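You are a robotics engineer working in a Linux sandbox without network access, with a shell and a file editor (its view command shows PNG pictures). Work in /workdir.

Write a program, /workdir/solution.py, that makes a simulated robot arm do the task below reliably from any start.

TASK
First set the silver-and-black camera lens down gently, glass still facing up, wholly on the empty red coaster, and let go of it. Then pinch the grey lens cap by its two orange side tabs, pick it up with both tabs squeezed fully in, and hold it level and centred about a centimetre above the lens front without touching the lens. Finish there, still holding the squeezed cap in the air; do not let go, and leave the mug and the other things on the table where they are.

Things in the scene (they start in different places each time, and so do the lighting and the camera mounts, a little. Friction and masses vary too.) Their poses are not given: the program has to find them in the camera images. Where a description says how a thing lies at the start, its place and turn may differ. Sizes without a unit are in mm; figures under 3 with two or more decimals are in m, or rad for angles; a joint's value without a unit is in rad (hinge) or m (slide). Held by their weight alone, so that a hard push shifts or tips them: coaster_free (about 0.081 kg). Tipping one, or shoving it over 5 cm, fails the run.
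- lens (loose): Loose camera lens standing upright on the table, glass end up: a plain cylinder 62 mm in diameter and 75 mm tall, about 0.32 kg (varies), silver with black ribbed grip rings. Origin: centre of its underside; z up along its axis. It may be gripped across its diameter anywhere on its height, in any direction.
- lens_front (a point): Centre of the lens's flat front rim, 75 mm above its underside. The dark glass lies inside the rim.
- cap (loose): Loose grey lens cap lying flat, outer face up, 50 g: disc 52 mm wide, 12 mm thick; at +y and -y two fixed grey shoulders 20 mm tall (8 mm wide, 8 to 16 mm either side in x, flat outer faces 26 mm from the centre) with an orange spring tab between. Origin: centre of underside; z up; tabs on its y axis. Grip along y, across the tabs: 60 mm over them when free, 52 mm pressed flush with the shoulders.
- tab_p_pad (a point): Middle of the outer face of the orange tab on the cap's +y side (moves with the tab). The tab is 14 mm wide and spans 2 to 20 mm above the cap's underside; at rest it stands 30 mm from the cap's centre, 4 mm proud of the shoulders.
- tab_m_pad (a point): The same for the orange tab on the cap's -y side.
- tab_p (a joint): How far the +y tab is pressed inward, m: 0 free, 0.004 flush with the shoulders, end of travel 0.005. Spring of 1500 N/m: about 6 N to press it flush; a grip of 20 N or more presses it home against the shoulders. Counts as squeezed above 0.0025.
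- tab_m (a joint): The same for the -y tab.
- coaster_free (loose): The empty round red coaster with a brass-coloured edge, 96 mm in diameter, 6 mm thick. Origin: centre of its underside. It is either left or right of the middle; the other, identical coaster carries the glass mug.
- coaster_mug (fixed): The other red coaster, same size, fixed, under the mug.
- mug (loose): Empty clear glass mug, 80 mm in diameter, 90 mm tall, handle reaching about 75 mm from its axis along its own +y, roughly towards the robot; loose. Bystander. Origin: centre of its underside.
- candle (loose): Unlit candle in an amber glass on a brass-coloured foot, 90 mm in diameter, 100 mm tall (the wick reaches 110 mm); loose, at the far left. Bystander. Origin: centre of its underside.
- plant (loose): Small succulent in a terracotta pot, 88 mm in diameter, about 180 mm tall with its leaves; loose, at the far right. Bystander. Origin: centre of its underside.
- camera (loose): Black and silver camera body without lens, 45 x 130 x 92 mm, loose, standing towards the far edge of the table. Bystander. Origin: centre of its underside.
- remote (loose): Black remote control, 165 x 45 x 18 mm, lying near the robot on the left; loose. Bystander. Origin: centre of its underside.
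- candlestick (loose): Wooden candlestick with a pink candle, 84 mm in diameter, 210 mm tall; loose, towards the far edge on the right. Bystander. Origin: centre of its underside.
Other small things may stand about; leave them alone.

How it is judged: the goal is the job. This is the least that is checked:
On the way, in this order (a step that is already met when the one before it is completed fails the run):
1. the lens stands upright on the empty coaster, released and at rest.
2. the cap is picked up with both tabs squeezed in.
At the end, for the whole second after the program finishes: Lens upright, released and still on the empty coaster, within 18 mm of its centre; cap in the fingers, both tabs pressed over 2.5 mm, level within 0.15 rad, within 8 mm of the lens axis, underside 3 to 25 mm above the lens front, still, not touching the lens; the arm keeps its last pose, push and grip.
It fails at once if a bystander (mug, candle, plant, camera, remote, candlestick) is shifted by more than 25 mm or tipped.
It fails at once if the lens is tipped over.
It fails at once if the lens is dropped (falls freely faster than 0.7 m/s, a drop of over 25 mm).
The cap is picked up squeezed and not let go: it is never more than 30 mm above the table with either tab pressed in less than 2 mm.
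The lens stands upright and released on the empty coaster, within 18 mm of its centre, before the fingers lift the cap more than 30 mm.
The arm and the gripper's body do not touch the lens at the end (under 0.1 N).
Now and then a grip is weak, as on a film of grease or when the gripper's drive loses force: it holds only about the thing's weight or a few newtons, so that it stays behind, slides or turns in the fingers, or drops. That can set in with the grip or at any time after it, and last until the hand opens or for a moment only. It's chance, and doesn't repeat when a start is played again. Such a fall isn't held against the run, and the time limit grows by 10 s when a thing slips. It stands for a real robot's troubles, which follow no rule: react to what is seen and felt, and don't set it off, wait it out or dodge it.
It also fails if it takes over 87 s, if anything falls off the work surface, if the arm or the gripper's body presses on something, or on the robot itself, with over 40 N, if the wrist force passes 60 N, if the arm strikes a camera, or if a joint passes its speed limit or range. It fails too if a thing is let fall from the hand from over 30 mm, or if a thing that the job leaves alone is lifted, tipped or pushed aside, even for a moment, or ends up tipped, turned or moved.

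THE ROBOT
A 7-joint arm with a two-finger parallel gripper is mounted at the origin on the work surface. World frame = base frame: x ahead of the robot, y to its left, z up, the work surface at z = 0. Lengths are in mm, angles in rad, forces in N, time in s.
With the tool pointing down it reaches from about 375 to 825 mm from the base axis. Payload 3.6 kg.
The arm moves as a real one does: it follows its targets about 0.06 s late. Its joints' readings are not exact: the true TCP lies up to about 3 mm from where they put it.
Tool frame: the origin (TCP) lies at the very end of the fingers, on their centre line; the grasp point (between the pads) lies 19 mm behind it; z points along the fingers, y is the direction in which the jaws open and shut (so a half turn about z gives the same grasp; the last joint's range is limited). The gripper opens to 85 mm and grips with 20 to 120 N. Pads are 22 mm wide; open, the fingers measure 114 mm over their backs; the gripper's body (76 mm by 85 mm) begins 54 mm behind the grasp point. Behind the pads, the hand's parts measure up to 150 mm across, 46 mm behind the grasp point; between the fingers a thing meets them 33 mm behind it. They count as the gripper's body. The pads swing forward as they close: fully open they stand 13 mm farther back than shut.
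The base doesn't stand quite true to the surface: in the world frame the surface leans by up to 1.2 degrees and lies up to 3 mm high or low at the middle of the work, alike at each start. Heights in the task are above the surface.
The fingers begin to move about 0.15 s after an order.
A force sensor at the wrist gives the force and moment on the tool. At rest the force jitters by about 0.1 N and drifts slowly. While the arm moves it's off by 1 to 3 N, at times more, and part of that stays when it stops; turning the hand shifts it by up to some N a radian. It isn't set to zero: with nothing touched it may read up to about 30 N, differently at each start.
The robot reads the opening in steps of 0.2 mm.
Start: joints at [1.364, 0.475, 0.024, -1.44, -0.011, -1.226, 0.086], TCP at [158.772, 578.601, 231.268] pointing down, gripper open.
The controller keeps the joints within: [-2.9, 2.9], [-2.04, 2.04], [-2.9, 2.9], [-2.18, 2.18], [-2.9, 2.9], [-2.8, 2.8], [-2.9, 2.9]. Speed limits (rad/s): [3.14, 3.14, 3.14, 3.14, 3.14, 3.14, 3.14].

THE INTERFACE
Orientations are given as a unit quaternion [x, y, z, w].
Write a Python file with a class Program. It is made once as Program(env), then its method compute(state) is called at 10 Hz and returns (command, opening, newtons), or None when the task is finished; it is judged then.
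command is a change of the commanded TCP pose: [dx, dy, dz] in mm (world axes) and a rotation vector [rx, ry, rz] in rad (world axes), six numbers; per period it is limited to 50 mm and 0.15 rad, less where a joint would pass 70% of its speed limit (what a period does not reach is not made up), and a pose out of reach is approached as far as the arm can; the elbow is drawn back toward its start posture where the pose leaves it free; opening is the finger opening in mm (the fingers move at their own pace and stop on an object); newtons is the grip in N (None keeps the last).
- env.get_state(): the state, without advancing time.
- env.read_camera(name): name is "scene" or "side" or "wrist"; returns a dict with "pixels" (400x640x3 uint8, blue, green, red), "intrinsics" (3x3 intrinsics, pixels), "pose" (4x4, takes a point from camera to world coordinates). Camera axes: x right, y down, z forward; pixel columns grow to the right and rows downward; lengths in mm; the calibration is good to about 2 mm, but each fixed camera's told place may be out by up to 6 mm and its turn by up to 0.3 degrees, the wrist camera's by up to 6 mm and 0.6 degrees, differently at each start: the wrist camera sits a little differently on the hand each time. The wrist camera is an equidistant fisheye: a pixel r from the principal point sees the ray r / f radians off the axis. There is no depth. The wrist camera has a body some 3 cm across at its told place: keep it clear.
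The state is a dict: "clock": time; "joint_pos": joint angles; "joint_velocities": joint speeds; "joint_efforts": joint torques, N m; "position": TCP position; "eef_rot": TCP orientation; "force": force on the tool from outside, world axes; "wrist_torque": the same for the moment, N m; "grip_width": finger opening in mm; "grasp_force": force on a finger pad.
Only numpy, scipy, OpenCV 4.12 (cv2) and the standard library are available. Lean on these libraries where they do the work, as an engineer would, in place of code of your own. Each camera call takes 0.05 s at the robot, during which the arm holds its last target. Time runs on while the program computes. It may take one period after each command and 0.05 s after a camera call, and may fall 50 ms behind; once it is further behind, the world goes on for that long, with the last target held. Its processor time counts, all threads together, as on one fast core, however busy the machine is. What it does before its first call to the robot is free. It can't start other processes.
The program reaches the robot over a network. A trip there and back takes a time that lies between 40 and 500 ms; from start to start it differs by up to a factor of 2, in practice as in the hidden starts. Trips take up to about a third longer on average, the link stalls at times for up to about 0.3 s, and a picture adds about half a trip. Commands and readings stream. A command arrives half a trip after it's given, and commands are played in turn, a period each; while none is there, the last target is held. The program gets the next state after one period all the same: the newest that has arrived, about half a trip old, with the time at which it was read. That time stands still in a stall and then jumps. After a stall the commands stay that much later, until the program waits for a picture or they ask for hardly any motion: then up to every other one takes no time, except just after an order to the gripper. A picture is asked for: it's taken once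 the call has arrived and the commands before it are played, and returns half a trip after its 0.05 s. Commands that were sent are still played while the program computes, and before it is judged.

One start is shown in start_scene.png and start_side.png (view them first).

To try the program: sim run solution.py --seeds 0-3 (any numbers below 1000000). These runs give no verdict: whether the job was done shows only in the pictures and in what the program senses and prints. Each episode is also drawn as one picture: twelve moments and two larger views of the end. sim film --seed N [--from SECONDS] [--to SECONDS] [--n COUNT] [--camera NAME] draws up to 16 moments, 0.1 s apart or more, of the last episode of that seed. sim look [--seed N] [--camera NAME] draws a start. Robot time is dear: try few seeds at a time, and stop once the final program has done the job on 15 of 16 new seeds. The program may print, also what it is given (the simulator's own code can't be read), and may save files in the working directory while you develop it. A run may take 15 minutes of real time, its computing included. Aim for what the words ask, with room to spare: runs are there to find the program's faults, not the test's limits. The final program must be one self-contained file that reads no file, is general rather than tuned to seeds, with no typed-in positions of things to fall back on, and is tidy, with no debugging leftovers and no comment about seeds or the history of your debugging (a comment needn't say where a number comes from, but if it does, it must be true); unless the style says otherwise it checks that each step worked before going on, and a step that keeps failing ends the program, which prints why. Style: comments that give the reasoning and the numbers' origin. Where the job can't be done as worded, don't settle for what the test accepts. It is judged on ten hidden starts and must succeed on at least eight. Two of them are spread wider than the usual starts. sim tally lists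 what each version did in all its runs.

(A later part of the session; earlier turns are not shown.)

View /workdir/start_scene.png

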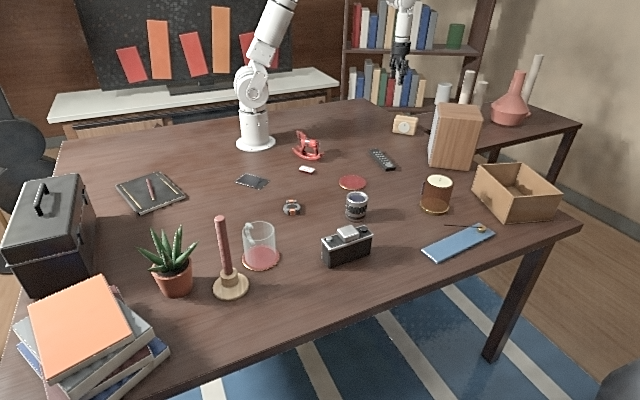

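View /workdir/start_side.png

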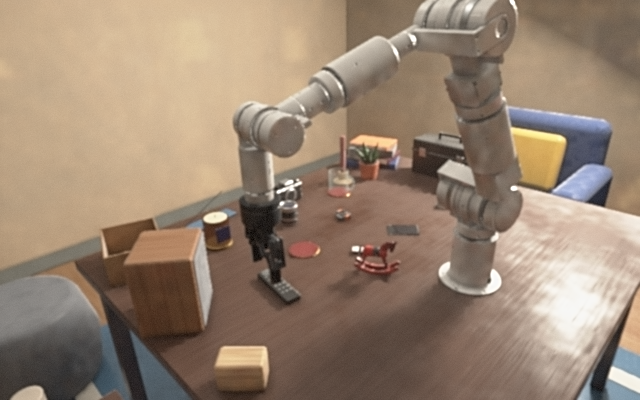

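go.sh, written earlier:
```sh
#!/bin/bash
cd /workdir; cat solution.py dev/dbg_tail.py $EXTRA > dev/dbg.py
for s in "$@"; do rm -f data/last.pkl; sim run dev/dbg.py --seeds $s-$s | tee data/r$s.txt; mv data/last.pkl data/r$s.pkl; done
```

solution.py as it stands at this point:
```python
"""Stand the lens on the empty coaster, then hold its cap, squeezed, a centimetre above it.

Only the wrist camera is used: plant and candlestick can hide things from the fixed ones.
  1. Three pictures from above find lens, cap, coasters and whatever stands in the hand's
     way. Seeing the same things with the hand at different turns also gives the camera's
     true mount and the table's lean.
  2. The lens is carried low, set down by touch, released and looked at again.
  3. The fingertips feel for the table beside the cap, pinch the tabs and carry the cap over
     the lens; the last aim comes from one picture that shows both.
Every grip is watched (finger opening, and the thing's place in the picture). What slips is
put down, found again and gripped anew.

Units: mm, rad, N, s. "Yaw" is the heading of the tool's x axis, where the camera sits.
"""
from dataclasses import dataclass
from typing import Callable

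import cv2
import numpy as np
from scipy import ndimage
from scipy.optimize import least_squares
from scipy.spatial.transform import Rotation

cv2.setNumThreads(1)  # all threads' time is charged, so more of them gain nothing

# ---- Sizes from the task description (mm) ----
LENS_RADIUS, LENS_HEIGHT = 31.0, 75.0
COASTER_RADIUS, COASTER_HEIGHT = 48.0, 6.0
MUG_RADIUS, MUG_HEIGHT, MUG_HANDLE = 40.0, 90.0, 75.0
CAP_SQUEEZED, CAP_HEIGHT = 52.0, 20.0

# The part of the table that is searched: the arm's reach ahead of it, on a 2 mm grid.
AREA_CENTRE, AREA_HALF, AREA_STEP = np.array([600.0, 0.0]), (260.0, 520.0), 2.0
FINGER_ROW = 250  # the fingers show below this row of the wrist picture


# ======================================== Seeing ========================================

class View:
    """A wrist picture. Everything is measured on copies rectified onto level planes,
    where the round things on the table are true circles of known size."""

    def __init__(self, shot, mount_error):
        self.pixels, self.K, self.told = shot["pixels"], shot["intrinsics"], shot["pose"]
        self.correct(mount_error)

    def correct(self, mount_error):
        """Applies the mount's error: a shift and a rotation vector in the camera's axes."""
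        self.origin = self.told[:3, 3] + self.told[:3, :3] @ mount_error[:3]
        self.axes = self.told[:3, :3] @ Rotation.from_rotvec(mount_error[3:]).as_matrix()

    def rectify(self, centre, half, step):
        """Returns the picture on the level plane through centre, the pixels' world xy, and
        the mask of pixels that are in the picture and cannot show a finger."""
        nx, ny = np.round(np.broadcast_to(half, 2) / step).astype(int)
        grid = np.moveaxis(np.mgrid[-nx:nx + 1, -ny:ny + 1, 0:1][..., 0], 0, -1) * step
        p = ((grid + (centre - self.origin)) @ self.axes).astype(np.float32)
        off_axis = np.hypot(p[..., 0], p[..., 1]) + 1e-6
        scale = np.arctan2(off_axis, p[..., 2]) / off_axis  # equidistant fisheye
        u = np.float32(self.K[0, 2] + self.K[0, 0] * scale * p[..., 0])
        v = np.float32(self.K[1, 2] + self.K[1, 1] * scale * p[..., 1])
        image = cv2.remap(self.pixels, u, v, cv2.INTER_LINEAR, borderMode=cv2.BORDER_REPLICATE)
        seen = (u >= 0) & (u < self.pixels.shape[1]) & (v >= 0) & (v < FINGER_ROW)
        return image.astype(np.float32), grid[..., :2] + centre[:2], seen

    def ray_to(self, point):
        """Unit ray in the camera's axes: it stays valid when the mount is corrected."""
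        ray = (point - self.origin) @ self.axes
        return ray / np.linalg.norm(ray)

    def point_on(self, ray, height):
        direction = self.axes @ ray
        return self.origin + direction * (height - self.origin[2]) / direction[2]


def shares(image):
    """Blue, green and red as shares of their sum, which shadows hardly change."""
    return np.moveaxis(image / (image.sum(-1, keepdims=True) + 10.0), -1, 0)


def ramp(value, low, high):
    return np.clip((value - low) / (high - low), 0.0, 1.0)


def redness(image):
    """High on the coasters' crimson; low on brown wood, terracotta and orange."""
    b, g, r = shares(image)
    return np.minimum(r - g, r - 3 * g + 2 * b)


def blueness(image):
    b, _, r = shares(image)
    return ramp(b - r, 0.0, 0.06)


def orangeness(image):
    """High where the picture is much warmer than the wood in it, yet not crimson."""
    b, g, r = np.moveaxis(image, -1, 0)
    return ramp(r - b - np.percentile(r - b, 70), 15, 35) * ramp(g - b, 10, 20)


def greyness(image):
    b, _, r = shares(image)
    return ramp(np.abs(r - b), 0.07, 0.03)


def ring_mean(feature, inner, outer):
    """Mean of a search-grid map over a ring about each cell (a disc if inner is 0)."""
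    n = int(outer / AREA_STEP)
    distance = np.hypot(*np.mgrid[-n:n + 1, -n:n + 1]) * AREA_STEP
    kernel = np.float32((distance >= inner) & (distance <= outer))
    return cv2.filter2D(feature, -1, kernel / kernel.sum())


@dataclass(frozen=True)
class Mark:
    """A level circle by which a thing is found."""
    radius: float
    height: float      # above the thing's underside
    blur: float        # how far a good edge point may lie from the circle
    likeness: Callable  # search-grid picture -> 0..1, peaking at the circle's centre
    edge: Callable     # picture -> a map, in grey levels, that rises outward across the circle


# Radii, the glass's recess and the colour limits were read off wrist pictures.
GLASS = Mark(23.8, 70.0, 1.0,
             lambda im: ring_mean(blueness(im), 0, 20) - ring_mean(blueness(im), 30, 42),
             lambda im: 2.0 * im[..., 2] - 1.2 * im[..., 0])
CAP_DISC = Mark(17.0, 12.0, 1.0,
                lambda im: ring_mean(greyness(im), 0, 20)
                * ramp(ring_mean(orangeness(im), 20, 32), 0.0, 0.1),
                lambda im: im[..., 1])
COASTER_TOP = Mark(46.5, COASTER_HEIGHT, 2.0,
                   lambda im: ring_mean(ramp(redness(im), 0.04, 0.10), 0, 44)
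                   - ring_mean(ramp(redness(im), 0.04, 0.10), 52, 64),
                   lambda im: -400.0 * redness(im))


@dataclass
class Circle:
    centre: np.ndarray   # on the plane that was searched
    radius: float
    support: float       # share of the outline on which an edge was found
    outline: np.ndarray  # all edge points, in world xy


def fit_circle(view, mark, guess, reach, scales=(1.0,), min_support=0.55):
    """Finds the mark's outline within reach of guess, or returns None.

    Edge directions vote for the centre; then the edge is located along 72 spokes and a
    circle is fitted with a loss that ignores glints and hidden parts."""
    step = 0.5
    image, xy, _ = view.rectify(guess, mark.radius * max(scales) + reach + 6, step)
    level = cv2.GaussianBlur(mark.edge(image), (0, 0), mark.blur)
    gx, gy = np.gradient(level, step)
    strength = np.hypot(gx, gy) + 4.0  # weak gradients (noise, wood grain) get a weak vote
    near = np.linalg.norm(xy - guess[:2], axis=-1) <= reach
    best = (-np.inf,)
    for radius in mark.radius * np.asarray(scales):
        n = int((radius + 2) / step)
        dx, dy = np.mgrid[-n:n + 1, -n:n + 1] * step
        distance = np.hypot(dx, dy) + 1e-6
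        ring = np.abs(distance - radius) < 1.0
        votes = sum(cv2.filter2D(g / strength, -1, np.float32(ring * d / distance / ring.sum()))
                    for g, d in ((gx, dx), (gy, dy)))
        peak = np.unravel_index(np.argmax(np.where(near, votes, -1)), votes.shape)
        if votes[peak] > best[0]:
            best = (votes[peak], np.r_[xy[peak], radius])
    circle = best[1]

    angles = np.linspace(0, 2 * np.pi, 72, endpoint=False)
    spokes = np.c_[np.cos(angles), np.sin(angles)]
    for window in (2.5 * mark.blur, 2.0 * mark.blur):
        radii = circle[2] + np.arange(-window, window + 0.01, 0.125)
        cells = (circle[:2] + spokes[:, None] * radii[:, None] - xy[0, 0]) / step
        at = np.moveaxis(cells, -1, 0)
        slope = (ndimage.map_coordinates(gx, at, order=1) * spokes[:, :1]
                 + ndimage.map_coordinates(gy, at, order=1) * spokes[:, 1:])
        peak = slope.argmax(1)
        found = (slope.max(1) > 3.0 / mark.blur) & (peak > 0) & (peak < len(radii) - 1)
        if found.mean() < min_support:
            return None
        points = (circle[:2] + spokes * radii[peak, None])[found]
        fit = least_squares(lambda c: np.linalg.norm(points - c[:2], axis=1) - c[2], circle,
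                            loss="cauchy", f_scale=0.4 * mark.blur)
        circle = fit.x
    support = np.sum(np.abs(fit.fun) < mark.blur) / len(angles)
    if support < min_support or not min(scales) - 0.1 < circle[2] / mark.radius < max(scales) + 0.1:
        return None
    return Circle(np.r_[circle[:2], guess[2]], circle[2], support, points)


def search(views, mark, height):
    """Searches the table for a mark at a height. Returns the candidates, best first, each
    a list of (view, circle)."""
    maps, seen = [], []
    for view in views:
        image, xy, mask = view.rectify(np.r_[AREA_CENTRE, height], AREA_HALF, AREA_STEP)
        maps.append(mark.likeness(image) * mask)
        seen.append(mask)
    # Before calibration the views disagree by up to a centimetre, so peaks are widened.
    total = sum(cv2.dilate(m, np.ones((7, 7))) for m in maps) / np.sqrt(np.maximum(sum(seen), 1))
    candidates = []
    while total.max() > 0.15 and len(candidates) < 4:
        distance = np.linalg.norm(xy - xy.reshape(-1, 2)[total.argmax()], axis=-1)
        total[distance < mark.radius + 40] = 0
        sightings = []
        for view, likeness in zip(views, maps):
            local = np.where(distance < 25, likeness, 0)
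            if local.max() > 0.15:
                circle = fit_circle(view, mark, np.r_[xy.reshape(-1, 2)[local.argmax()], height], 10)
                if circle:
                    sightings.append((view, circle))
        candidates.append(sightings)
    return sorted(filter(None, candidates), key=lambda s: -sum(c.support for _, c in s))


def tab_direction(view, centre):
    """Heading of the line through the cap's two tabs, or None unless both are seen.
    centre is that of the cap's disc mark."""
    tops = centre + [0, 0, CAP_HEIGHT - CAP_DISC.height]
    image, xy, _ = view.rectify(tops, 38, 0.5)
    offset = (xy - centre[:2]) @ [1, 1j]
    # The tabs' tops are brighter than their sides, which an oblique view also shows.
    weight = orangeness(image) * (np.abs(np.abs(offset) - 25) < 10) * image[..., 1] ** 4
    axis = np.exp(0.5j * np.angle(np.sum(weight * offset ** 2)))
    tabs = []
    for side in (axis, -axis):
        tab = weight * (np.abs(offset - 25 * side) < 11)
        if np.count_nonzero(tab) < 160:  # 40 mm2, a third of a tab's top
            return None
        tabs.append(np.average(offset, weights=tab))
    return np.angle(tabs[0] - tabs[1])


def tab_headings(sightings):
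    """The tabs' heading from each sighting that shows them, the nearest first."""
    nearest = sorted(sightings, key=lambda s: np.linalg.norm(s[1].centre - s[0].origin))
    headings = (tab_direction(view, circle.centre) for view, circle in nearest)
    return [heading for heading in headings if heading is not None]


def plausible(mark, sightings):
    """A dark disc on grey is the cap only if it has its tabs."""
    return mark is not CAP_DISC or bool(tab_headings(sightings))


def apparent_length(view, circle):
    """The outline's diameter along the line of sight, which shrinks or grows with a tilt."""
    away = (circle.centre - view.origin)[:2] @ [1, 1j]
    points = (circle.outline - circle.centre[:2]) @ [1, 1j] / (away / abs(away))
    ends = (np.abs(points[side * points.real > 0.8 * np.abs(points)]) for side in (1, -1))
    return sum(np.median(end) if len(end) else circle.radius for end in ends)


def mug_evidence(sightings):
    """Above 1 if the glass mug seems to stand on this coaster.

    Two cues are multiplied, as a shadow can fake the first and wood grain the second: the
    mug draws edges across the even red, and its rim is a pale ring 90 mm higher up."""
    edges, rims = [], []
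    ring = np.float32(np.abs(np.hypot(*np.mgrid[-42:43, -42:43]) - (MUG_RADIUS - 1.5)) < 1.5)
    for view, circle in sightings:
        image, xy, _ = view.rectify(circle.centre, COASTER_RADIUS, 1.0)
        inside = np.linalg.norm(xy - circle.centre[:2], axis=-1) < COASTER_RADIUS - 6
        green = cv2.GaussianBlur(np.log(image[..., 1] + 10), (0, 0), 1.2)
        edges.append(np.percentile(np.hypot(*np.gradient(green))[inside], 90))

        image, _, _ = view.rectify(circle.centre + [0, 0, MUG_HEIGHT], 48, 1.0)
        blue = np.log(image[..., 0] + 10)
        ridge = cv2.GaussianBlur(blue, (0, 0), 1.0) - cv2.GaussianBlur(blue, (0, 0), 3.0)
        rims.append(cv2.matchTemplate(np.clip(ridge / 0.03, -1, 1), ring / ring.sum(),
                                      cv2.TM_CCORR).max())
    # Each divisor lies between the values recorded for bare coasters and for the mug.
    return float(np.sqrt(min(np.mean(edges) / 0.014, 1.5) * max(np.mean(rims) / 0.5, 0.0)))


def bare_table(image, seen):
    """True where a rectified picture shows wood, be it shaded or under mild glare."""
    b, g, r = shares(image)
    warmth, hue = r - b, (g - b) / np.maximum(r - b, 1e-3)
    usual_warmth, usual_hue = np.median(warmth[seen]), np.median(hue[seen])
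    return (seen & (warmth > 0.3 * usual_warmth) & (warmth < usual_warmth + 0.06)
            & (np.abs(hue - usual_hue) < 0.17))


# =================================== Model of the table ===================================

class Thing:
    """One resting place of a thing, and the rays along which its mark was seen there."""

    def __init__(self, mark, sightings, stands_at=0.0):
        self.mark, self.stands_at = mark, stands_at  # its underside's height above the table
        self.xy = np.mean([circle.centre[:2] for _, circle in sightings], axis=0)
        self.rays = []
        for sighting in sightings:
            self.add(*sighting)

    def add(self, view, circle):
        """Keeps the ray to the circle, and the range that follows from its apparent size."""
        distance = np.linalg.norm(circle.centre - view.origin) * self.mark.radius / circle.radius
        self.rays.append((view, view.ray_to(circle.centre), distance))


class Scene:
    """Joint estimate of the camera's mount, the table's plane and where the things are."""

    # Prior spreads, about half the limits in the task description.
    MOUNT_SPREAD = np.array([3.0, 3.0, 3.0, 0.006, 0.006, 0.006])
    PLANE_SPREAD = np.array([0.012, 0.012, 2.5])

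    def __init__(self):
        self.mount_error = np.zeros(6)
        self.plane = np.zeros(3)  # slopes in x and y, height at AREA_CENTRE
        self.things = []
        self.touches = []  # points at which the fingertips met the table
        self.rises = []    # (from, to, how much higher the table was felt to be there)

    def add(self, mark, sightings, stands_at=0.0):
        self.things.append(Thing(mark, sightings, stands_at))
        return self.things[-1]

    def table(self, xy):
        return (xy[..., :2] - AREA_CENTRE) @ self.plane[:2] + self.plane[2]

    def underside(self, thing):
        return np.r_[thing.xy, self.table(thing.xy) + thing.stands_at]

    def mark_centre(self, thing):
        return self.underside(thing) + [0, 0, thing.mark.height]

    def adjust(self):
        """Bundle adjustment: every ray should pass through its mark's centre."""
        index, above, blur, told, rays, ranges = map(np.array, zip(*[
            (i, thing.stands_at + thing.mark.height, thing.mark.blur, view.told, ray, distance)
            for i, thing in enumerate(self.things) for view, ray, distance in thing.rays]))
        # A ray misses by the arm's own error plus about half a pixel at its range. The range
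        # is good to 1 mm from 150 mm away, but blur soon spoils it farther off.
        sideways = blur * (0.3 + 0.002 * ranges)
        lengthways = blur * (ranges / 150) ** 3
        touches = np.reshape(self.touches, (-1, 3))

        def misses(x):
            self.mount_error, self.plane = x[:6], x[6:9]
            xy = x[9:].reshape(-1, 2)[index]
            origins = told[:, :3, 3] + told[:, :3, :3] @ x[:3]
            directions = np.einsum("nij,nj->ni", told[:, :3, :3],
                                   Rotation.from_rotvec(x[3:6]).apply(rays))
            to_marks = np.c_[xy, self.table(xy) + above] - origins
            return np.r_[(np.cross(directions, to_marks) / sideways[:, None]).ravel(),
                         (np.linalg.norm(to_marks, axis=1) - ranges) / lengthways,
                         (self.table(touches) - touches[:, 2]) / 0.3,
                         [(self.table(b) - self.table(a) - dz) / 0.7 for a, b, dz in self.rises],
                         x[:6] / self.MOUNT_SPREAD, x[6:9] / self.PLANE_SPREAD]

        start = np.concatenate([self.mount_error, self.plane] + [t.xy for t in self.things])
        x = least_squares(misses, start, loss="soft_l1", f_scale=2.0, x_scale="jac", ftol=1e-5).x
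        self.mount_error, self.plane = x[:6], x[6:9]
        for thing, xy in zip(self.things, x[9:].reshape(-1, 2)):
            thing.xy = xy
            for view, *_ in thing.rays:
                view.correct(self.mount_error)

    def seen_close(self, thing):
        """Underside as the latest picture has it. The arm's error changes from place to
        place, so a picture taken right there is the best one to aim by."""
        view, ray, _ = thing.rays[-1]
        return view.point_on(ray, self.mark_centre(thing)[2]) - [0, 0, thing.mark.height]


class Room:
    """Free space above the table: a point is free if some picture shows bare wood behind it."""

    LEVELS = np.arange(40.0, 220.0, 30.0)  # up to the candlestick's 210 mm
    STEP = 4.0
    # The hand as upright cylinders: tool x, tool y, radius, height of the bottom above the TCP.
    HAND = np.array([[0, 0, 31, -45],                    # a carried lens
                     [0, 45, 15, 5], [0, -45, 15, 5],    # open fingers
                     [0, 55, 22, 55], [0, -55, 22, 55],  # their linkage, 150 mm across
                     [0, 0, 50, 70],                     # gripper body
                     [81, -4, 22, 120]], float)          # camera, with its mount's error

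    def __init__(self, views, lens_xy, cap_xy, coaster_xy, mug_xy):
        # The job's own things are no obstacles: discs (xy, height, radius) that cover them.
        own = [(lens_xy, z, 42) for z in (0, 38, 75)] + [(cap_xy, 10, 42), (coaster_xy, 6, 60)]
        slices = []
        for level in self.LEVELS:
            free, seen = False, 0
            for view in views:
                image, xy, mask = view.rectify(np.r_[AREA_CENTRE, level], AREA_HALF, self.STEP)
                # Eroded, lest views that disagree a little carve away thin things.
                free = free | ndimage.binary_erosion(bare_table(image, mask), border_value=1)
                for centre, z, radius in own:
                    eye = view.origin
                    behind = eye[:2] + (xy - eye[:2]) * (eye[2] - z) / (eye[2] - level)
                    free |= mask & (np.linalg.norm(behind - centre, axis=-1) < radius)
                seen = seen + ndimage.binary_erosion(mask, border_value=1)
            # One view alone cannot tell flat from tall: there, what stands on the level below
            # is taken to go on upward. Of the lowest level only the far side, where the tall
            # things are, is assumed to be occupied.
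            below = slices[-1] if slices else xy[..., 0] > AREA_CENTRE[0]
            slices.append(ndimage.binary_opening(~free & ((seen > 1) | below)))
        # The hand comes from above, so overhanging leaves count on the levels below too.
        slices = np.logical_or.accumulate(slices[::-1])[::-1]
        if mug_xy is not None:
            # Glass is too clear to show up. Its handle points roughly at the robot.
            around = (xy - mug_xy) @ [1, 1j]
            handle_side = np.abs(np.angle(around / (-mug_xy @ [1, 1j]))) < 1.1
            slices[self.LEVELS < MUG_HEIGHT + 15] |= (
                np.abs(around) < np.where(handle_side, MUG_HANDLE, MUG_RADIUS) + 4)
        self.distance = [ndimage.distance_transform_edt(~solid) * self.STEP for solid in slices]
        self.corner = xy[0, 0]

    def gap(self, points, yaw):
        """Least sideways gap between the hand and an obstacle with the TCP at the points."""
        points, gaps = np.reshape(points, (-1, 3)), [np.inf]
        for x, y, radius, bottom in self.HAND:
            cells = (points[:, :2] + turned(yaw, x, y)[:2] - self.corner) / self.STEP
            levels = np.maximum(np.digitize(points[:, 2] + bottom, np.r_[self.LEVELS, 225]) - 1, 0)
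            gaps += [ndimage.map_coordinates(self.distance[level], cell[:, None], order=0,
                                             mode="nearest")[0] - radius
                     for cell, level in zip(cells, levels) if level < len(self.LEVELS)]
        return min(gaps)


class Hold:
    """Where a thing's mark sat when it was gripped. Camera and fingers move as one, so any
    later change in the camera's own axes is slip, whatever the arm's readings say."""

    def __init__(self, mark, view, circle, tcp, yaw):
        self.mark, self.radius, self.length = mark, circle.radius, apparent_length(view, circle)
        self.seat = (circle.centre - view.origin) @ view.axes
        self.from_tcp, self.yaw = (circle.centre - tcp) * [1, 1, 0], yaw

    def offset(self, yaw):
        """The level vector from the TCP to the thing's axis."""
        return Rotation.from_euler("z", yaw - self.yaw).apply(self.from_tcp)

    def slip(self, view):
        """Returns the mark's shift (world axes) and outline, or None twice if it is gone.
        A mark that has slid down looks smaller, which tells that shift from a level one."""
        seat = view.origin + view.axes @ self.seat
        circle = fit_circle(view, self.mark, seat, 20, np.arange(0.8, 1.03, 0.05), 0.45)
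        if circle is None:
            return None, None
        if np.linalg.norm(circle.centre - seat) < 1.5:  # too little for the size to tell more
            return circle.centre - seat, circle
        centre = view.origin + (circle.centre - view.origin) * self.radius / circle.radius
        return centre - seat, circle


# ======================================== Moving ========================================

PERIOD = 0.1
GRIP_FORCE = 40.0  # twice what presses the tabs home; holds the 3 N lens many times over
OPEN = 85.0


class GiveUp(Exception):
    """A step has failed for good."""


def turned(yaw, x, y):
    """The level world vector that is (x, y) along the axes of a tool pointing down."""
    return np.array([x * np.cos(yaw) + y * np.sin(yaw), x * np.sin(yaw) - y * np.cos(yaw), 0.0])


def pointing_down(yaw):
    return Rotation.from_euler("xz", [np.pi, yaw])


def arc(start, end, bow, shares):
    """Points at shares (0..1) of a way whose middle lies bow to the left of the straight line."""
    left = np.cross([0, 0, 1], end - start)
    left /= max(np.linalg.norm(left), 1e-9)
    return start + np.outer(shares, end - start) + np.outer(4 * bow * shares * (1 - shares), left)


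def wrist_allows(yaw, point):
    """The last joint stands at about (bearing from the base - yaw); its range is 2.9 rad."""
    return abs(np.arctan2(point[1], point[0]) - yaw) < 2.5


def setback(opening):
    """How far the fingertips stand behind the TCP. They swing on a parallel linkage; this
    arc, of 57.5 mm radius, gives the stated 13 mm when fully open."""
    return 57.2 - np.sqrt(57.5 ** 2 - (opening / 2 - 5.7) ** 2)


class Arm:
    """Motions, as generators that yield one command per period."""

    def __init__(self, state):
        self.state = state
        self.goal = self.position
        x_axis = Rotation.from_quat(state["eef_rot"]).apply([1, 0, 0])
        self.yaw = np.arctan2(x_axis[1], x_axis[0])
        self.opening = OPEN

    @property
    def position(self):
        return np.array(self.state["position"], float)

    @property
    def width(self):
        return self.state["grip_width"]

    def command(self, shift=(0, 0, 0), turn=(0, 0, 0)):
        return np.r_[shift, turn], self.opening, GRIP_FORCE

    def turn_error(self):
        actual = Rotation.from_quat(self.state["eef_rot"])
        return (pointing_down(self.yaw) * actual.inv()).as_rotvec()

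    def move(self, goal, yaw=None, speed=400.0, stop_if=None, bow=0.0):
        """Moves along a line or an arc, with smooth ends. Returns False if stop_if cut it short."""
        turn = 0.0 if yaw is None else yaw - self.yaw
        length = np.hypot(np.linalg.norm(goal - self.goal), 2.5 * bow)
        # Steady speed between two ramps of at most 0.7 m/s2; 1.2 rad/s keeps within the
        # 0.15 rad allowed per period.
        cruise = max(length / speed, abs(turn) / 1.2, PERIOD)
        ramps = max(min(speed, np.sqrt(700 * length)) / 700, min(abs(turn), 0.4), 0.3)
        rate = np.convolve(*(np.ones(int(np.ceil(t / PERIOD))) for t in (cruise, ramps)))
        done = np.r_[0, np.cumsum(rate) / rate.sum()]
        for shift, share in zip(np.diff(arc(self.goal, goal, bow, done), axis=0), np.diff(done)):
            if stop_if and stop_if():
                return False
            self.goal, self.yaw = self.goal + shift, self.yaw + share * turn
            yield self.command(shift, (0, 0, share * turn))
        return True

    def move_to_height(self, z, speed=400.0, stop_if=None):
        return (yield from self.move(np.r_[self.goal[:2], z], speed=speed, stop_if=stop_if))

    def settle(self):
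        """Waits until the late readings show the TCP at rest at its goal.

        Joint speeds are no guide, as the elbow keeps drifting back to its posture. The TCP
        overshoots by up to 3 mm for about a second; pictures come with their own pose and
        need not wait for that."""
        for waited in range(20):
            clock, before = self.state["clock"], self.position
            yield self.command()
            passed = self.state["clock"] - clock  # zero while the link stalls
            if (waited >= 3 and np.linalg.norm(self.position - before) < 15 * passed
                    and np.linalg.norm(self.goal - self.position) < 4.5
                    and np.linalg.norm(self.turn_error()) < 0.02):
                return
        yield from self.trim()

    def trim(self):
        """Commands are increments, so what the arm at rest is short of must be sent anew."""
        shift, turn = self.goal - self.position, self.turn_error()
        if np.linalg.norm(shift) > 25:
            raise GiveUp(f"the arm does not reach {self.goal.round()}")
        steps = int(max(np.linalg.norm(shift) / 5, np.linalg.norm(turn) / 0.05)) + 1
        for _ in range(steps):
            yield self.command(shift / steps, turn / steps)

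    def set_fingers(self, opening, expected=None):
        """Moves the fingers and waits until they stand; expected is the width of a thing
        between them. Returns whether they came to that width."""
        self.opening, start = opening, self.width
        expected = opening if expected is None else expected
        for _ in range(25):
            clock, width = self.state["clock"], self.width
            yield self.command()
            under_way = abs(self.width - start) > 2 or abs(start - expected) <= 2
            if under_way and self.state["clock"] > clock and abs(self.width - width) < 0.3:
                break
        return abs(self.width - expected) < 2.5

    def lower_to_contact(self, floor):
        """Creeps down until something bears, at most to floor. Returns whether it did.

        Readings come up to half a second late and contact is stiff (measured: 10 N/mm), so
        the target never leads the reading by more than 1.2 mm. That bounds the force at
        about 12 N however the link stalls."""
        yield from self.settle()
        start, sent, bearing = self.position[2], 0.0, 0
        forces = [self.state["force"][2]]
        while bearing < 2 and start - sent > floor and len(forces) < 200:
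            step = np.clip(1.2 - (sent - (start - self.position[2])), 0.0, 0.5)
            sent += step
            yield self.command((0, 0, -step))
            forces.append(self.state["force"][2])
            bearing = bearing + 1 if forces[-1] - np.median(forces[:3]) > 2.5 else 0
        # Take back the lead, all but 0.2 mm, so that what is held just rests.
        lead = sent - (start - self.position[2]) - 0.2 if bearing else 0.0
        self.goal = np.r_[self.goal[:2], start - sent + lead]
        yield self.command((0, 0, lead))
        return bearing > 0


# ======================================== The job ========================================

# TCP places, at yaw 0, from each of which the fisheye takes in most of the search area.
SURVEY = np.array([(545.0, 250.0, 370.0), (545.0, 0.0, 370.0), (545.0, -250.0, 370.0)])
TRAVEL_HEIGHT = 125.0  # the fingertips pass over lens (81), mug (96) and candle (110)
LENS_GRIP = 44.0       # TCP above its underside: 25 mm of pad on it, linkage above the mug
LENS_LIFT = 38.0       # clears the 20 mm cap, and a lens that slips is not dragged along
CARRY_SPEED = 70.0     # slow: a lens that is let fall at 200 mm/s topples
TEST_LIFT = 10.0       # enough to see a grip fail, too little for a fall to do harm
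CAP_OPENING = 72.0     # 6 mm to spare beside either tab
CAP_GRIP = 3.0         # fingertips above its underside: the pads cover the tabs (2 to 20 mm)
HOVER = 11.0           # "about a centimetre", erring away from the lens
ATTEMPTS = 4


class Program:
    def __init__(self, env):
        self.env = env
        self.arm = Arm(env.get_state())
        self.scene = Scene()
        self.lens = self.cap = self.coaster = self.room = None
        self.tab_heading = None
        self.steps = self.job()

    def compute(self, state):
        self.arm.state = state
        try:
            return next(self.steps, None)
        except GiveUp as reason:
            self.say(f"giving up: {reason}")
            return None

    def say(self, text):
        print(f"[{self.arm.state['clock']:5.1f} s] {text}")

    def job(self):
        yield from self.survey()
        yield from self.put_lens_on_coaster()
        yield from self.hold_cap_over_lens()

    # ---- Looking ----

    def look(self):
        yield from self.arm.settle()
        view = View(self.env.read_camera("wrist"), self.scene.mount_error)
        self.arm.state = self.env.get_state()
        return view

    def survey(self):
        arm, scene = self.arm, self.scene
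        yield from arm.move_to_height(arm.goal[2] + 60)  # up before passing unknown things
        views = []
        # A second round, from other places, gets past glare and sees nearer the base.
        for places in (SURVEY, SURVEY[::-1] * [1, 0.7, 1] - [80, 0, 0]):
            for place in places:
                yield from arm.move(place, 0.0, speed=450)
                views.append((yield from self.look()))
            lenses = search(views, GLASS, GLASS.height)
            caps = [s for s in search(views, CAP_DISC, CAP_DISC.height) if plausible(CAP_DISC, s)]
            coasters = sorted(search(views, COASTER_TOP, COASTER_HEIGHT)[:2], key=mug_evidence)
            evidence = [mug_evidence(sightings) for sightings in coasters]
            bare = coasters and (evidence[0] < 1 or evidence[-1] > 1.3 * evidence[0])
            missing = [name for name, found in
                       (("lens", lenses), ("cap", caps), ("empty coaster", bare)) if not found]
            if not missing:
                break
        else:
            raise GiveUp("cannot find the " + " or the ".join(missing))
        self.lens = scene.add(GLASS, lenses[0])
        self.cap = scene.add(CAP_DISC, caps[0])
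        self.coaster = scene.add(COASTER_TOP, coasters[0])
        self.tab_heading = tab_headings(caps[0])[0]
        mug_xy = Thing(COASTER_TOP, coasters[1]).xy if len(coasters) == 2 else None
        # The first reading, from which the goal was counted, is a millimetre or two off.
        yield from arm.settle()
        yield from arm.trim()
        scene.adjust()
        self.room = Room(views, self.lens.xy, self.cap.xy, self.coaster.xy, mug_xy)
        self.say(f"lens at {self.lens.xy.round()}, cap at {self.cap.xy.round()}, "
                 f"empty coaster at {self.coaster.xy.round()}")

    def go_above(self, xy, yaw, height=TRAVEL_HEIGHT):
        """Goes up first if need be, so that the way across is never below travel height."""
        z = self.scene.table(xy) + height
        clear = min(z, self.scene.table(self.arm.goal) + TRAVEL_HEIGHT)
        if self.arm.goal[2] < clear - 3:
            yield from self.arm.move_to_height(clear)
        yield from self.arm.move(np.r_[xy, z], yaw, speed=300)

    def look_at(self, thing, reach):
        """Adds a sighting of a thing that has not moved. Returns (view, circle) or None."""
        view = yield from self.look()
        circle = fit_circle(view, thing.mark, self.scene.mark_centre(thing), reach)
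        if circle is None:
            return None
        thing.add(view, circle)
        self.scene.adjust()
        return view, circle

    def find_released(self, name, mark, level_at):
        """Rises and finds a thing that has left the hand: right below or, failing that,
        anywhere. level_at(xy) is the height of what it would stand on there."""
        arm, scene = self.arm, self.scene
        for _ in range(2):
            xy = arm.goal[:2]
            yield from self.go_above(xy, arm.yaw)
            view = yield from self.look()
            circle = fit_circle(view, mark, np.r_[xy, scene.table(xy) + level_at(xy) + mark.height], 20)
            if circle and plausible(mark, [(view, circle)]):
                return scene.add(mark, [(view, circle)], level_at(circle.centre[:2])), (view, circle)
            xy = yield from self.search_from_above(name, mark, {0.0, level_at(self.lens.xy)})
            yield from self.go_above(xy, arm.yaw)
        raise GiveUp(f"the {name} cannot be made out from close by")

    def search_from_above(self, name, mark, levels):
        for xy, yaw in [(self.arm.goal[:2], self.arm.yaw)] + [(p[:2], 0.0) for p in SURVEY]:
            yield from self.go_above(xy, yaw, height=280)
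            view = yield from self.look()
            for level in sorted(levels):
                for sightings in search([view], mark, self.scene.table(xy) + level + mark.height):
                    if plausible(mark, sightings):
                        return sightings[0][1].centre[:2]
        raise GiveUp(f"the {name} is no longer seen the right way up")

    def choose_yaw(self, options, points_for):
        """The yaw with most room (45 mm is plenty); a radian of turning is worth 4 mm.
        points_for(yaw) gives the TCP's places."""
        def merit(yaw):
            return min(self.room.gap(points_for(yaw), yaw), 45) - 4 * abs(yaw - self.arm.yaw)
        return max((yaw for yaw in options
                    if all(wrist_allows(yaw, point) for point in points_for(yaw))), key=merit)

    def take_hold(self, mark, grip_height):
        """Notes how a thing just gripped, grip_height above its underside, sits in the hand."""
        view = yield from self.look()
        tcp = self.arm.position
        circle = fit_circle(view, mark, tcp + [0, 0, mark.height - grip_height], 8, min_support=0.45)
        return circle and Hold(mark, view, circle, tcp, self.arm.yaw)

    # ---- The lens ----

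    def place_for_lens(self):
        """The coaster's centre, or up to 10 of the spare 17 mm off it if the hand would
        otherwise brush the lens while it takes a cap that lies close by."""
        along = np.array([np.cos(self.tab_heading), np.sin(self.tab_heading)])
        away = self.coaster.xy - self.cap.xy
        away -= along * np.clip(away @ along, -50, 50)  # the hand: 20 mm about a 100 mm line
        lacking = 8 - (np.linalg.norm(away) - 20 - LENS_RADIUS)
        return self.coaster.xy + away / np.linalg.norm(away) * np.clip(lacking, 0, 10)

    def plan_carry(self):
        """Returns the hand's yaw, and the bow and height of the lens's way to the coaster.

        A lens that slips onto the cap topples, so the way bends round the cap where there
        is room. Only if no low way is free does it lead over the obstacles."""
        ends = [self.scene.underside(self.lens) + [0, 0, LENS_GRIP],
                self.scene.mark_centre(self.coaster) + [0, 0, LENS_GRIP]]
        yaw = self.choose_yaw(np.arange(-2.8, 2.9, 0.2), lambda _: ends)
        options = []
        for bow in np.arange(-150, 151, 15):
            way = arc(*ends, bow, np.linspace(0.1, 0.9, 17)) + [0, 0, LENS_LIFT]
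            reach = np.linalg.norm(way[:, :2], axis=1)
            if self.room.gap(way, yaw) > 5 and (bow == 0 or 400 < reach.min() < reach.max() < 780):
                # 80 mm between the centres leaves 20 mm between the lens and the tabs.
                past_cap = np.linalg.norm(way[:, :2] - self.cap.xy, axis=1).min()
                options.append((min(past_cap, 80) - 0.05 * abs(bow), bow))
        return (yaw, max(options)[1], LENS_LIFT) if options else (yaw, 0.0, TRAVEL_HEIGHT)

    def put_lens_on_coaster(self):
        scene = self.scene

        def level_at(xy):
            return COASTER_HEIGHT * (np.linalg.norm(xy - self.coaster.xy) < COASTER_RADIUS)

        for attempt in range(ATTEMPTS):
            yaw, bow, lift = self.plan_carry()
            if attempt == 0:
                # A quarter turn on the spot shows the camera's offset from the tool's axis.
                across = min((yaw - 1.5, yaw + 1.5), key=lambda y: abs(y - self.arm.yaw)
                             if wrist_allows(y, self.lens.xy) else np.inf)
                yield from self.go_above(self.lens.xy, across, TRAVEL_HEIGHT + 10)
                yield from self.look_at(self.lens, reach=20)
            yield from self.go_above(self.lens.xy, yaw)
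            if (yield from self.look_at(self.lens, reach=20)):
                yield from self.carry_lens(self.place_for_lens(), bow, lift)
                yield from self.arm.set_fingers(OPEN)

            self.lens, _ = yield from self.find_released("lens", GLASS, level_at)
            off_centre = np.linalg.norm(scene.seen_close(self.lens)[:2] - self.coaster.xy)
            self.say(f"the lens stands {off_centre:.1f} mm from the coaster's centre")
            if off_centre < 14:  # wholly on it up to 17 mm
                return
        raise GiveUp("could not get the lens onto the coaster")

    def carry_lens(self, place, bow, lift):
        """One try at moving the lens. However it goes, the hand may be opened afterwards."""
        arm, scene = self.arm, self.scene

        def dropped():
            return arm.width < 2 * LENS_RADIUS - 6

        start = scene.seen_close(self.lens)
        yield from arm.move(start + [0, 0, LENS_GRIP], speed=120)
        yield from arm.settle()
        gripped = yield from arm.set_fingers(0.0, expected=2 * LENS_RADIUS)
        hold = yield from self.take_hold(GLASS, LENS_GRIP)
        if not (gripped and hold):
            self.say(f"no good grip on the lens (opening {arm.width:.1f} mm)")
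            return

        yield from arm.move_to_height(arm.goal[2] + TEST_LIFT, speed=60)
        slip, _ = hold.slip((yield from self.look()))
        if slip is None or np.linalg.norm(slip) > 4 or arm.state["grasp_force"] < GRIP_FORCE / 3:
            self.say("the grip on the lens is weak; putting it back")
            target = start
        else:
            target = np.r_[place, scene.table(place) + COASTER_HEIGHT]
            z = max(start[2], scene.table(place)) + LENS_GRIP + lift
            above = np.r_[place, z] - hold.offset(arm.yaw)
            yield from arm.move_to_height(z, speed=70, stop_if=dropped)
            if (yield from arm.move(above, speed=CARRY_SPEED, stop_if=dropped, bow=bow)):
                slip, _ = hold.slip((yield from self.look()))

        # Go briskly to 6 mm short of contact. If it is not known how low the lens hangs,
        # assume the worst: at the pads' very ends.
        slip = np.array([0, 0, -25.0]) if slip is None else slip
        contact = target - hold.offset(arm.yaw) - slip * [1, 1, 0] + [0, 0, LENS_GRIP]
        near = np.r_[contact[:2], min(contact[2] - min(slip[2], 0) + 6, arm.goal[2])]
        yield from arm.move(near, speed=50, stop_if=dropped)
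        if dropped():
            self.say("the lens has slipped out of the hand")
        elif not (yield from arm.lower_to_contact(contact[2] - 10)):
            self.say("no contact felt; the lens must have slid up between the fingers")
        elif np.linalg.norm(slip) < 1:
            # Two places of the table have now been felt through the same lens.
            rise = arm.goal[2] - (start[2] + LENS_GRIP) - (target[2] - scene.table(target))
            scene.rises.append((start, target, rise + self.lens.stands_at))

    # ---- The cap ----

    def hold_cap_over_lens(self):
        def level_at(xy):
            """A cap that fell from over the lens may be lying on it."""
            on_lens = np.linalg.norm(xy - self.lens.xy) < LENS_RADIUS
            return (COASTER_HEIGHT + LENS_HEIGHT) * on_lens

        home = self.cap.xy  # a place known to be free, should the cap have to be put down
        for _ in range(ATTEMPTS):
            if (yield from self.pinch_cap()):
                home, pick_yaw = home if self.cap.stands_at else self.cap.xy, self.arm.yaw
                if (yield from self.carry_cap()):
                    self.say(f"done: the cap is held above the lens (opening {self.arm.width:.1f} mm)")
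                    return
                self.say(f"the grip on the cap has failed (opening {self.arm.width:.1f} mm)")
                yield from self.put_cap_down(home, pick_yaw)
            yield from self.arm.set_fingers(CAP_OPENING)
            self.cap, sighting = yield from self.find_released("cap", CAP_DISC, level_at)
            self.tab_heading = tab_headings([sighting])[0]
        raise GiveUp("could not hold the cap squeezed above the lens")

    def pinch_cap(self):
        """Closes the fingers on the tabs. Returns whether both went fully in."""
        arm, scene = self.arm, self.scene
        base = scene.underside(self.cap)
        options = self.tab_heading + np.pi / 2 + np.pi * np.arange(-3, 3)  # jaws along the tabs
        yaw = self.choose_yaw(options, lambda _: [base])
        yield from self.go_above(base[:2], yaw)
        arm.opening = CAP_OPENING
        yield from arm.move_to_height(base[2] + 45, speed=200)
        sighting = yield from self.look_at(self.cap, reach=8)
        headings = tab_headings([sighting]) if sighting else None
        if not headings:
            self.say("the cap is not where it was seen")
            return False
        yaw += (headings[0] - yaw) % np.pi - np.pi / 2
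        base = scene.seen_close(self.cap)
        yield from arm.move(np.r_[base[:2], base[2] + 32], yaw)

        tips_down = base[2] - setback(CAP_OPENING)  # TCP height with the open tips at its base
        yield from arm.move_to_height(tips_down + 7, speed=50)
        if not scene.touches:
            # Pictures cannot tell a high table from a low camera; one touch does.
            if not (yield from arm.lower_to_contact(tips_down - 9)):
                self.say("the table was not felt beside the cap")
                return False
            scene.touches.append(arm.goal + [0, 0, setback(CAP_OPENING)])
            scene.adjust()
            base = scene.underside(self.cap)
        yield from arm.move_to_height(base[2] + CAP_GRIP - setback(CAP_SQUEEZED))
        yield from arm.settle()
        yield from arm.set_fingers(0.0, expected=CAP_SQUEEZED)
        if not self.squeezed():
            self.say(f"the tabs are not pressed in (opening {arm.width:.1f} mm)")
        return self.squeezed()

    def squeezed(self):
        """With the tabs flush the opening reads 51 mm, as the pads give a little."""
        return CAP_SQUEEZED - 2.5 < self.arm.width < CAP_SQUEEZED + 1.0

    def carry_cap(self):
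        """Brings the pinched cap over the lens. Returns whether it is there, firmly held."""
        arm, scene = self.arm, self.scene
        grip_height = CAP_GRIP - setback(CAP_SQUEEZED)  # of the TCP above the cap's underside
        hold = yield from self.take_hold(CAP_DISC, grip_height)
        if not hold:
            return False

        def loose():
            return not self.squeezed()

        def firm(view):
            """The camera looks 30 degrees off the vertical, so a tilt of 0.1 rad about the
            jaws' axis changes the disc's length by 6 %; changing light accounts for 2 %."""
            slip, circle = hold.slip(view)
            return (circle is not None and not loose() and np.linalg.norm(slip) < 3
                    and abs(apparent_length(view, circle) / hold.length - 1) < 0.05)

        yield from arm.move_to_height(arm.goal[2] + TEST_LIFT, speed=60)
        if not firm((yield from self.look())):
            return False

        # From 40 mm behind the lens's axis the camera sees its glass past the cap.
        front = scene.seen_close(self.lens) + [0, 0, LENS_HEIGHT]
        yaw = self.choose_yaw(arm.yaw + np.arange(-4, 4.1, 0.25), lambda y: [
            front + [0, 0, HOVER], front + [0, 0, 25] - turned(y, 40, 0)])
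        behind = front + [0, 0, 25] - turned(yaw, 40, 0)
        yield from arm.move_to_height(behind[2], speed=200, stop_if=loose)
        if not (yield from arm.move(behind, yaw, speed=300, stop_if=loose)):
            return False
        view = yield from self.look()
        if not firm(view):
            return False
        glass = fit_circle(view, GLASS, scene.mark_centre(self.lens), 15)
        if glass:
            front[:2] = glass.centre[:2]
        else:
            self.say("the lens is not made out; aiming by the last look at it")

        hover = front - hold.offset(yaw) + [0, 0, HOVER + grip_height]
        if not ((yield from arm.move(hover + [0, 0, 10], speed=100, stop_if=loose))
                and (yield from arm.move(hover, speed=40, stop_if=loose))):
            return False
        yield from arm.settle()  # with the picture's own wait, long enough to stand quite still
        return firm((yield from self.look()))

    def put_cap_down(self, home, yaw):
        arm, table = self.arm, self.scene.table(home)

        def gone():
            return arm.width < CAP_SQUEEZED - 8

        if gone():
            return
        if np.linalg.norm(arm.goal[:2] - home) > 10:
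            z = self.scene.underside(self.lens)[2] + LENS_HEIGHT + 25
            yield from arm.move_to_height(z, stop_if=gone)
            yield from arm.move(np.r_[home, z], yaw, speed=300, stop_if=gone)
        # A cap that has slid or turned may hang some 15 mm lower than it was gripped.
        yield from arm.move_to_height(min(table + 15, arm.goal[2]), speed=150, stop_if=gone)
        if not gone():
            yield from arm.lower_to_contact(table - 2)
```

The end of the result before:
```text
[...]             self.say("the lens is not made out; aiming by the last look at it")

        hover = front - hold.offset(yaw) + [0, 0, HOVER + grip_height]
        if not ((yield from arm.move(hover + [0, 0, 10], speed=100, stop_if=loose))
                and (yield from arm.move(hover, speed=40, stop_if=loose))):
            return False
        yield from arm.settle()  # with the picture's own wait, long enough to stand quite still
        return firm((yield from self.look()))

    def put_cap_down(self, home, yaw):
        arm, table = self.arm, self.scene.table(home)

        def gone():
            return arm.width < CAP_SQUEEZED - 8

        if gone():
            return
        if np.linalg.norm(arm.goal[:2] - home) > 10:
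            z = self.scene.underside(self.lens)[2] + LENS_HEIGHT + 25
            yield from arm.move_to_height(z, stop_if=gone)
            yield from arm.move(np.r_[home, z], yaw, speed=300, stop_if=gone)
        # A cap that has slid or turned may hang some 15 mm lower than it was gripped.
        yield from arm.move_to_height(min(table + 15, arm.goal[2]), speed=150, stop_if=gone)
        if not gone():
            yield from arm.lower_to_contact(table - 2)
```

```bash
cd /workdir; python3 - <<'E'
s=open('solution.py').read()
def rep(a,b):
    global s
    assert s.count(a)==1,(s.count(a),a)
    s=s.replace(a,b)
def between(a,b,new):
    global s
    i=s.index(a);j=s.index(b,i) if b else len(s)
    s=s[:i]+new+s[j:]
between("        Readings come up to half","        return bearing > 0",'''        Readings come up to half a second late and contact is stiff (measured: 10 N/mm), so
        the goal is kept at most 1.2 mm ahead of the reading, or about 12 N. The least step,
        1 mm/s, keeps a small standing error from stopping the descent."""
        yield from self.settle()
        bearing, forces = 0, [self.state["force"][2]]
        while bearing < 2 and self.goal[2] > floor:
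            lead = self.position[2] - self.goal[2]
            yield self.step_up(-np.clip(1.2 - lead, 0.1, 0.5))
            forces.append(self.state["force"][2])
            # 2.5 N is far above the jitter at this speed, and under the lens's weight.
            bearing = bearing + 1 if forces[-1] - np.median(forces[:3]) > 2.5 else 0
        if bearing:  # take back the lead, all but 0.2 mm, so that what is held just rests
            yield self.step_up(self.position[2] - self.goal[2] - 0.2)
''')
rep('''    def turn_error(self):''','''    def step_up(self, dz):
        self.goal = self.goal + [0, 0, dz]
        return self.command((0, 0, dz))

    def turn_error(self):''')
rep('''        # The first reading, from which the goal was counted, is a millimetre or two off.
        yield from arm.settle()
        yield from arm.trim()
''','''        # The first reading, from which the goal was counted, is a millimetre or two off.
        # Make that good once the overshoot has died away.
        for _ in range(8):
            yield arm.command()
        yield from arm.trim()
''')
rep('''        # A second round, from other places, gets past glare and sees nearer the base.
        for places in (SURVEY, SURVEY[::-1] * [1, 0.7, 1] - [80, 0, 0]):''','''        # A second round, from other and higher places, gets past glare and sees farther.
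        for places in (SURVEY, SURVEY[::-1] * [1, 0.7, 1] + [-30, 0, 80]):''')
rep('''                circle = fit_circle(view, mark, np.r_[xy.reshape(-1, 2)[local.argmax()], height], 10)
''','''                guess = np.r_[xy.reshape(-1, 2)[local.argmax()], height]
                circle = fit_circle(view, mark, guess, 10)
''')
rep('''            circle = fit_circle(view, mark, np.r_[xy, scene.table(xy) + level_at(xy) + mark.height], 20)
            if circle and plausible(mark, [(view, circle)]):
                return scene.add(mark, [(view, circle)], level_at(circle.centre[:2])), (view, circle)
''','''            below = np.r_[xy, scene.table(xy) + level_at(xy) + mark.height]
            circle = fit_circle(view, mark, below, 20)
            sightings = [(view, circle)]
            if circle and plausible(mark, sightings):
                return scene.add(mark, sightings, level_at(circle.centre[:2])), sightings
''')
rep('''anywhere. level_at(xy) is the height of what it would stand on there."""''','''anywhere. level_at(xy) is the height of what it would stand on there.
        Returns the thing at its new place, and the sightings of it."""''')
rep('''            self.cap, sighting = yield from self.find_released("cap", CAP_DISC, level_at)
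            self.tab_heading = tab_headings([sighting])[0]''','''            self.cap, sightings = yield from self.find_released("cap", CAP_DISC, level_at)
            self.tab_heading = tab_headings(sightings)[0]''')
rep('''        circle = fit_circle(view, mark, tcp + [0, 0, mark.height - grip_height], 8, min_support=0.45)
''','''        expected = tcp + [0, 0, mark.height - grip_height]
        circle = fit_circle(view, mark, expected, 8, min_support=0.45)  # the pads hide some of it
''')
rep('''f"done: the cap is held above the lens (opening {self.arm.width:.1f} mm)")''','''f"done: cap held above the lens (opening {self.arm.width:.1f} mm)")''')
rep('''                home, pick_yaw = home if self.cap.stands_at else self.cap.xy, self.arm.yaw
''','''                pick_yaw = self.arm.yaw
                if not self.cap.stands_at:
                    home = self.cap.xy
''')
rep('''    height: float      # above the thing's underside
    blur: float        # how far a good edge point may lie from the circle
    likeness: Callable  # search-grid picture -> 0..1, peaking at the circle's centre
    edge: Callable     # picture''','''    height: float       # above the thing's underside
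    blur: float         # how far a good edge point may lie from the circle
    likeness: Callable  # search-grid picture -> 0..1, peaking at the circle's centre
    edge: Callable      # picture''')
rep('''# Radii, the glass's recess and the colour limits were read off wrist pictures.
''','''# The marks: the lens's blue glass, the dark disc on the grey cap, and the red of a coaster
# inside its brass edge. Radii, the glass's recess and the colour limits above were read off
# wrist pictures. The coaster's edge is one of colour only, which the camera blurs more.
''')
rep('''    def put_cap_down(self, home, yaw):
''','''    def put_cap_down(self, home, yaw):
        """Rests a badly held cap on the table, unless it has already left the fingers."""
''')
rep('''    def search_from_above(self, name, mark, levels):
''','''    def search_from_above(self, name, mark, levels):
        """Looks from high above here, then from the survey's places. Returns the thing's xy."""
''')
rep('''        # 0.15 rad allowed per period.''','''        # 0.15 rad allowed per period.''')
rep('''        length = np.hypot(np.linalg.norm(goal - self.goal), 2.5 * bow)
''','''        length = np.hypot(np.linalg.norm(goal - self.goal), 2.5 * bow)  # near enough for an arc
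''')
open('solution.py','w').write(s)
E
awk 'length>100{print FILENAME": "FNR}' solution.py
cat > dev/inj.py <<'E'

_search = search
def search(views, mark, height):
    return [] if len(views) == 3 and mark is GLASS else _search(views, mark, height)
E
EXTRA=dev/inj.py dev/go.sh 26; dev/go.sh 15 23
```

```text
seed 26: ran (60.51 s, 1.43 s of it while the program computed)
  peaks (forces smoothed over 0.04 s; joint_speed as a share of its limit): {'wrist_N': 11.47, 'joint_speed': 0.48}
  printed:
       mug 0.38 n 2
       mug 1.71 n 1
       mug 0.36 n 4
       mug 1.72 n 2
    [ 15.4 s] lens at [ 684. -115.], cap at [580.   2.], empty coaster at [ 540. -259.]
       yaw 0.80 gap 3
       19.0 close [ 688.95 -116.49   -0.52] BA [ 688.72 -116.59] r 23.78 sup 0.92
       21.5 close [ 690.74 -115.81   -0.84] BA [ 690.49 -115.76] r 23.56 sup 1.00
       lift 38.0 bow -15 off [0. 0.]
       24.5 hold w 60.7 f 44 0.5 0.0 r 23.38 [ 691.07 -115.9    43.39]
       slip [0.   0.08 0.  ] r 23.37 sup 1.00 len 1.001
       slip [0.04 0.09 0.  ] r 23.36 sup 1.00 len 1.000
       contact True from 55.5 at 45.7 floor 39.5 took 4.7
    [ 38.6 s] the lens stands 1.3 mm from the coaster's centre
       yaw -0.76 gap 84
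       41.9 close [586.07   1.83   0.09] BA [586.18   1.9 ] r 16.80 sup 0.99
       contact True from -1.2 at -10.8 floor -17.2 took 5.4
       mount [-0.05 -4.04  1.24  0.42  0.22 -0.19] plane [ 0.4   0.89 -2.37]
       51.0 hold w 50.9 f 43 0.4 0.0 r 16.78 [586.18   1.78  -2.19]
       slip [ 0.07 -0.01  0.  ] r 16.76 sup 0.90 len 1.000
       yaw 0.51 gap 39
       slip [0.11 0.15 0.  ] r 16.96 sup 0.85 len 1.008
       slip [0.09 0.15 0.  ] r 16.97 sup 0.89 len 1.010
    [ 58.2 s] done: cap held above the lens (opening 50.9 mm)
       end [ 544.95 -259.48   84.52] lens [ 545.66 -259.51   -0.8 ]
seed 26 drawn, picture: /workdir/pics/film_23_26.png
1 run
seed 15: ran (70.78 s, 0.56 s of it while the program computed)
  peaks (forces smoothed over 0.04 s; joint_speed as a share of its limit): {'wrist_N': 13.58, 'joint_speed': 0.45}
  printed:
       mug 0.45 n 3
       mug 1.72 n 3
    [  8.4 s] lens at [642.  34.], cap at [535.  27.], empty coaster at [ 639. -235.]
       yaw 1.20 gap -9
       11.3 close [646.6   29.17   0.23] BA [646.01  29.31] r 23.85 sup 1.00
       13.7 close [644.32  28.99   0.18] BA [644.37  28.94] r 23.76 sup 1.00
       lift 38.0 bow -105 off [0. 0.]
       16.5 hold w 61.4 f 13 0.8 -0.6 r 23.81 [644.32  28.67  44.06]
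       slip [-0.44 -0.95 -9.94] r 21.94 sup 1.00 len 0.925
    [ 17.7 s] the grip on the lens is weak; putting it back
       contact False from 54.2 at 34.0 floor 34.2 took 8.3
    [ 26.4 s] no contact felt; the lens must have slid up between the fingers
    [ 28.8 s] the lens stands 269.3 mm from the coaster's centre
       yaw 1.20 gap -14
       30.0 close [643.79  29.17   0.13] BA [643.79  29.17] r 23.76 sup 1.00
       lift 38.0 bow -120 off [0. 0.]
       32.8 hold w 60.7 f 42 0.8 -0.7 r 23.68 [644.62  28.81  44.54]
       slip [-0.    0.13  0.  ] r 23.63 sup 0.99 len 1.000
       slip [-0.04  0.23  0.  ] r 23.67 sup 0.94 len 0.996
       contact True from 56.6 at 48.5 floor 40.6 took 3.7
    [ 48.9 s] the lens stands 0.3 mm from the coaster's centre
       yaw -1.49 gap 56
       53.2 close [538.57  21.75   0.58] BA [538.4   21.86] r 16.96 sup 0.94
       contact True from -0.8 at -11.5 floor -16.8 took 4.8
       mount [4.18 0.41 3.74 0.57 0.18 0.07] plane [ 0.05  0.34 -3.14]
       61.5 hold w 50.9 f 43 0.1 -0.2 r 16.97 [538.8   21.66  -2.65]
       slip [-0.01 -0.03  0.  ] r 17.01 sup 0.88 len 1.001
       yaw -0.23 gap -9
       slip [ 0.05 -0.05  0.  ] r 17.11 sup 0.89 len 1.006
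       slip [ 0.05 -0.11  0.  ] r 17.17 sup 0.88 len 1.011
    [ 68.5 s] done: cap held above the lens (opening 50.9 mm)
       end [ 640.41 -240.71   86.37] lens [ 640.97 -240.8     1.48]
seed 15 drawn, picture: /workdir/pics/film_24_15.png
1 run
seed 23: ran (49.29 s, 0.4 s of it while the program computed)
  peaks (forces smoothed over 0.04 s; joint_speed as a share of its limit): {'wrist_N': 11.24, 'joint_speed': 0.41}
  printed:
       mug 0.20 n 3
       mug 1.60 n 1
    [  8.2 s] lens at [ 608. -130.], cap at [493. -20.], empty coaster at [ 496. -249.]
       yaw 0.00 gap 40
       10.9 close [ 610.65 -128.99    0.75] BA [ 610.6  -129.05] r 23.67 sup 0.89
       13.6 close [ 611.58 -128.08    0.25] BA [ 611.18 -128.13] r 23.64 sup 0.93
       lift 38.0 bow 0 off [0. 0.]
       16.3 hold w 60.5 f 44 0.7 0.1 r 23.62 [ 611.91 -127.85   44.37]
       slip [0.01 0.03 0.  ] r 23.59 sup 0.94 len 1.000
       slip [0.02 0.02 0.  ] r 23.62 sup 0.94 len 1.000
       contact True from 56.4 at 47.5 floor 40.4 took 4.0
    [ 29.1 s] the lens stands 1.0 mm from the coaster's centre
       yaw 0.01 gap 122
       31.9 close [496.74 -18.3   -0.14] BA [496.7  -18.28] r 16.86 sup 1.00
       contact True from -1.5 at -12.6 floor -17.5 took 4.6
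       mount [-0.56 -2.01  4.23  0.39 -0.2  -0.15] plane [ 0.73  0.57 -2.69]
       40.3 hold w 50.9 f 43 -0.2 0.1 r 16.94 [497.62 -18.31  -3.72]
       slip [ 0. -0.  0.] r 17.00 sup 0.93 len 1.005
       yaw 0.25 gap 54
       slip [-0.01  0.08  0.  ] r 16.98 sup 0.93 len 1.004
       slip [-0.01  0.07  0.  ] r 16.98 sup 0.94 len 1.004
    [ 47.1 s] done: cap held above the lens (opening 50.9 mm)
       end [ 499.68 -246.85   85.1 ] lens [ 499.38 -246.98   -0.41]
seed 23 drawn, picture: /workdir/pics/film_25_23.png
1 run
```

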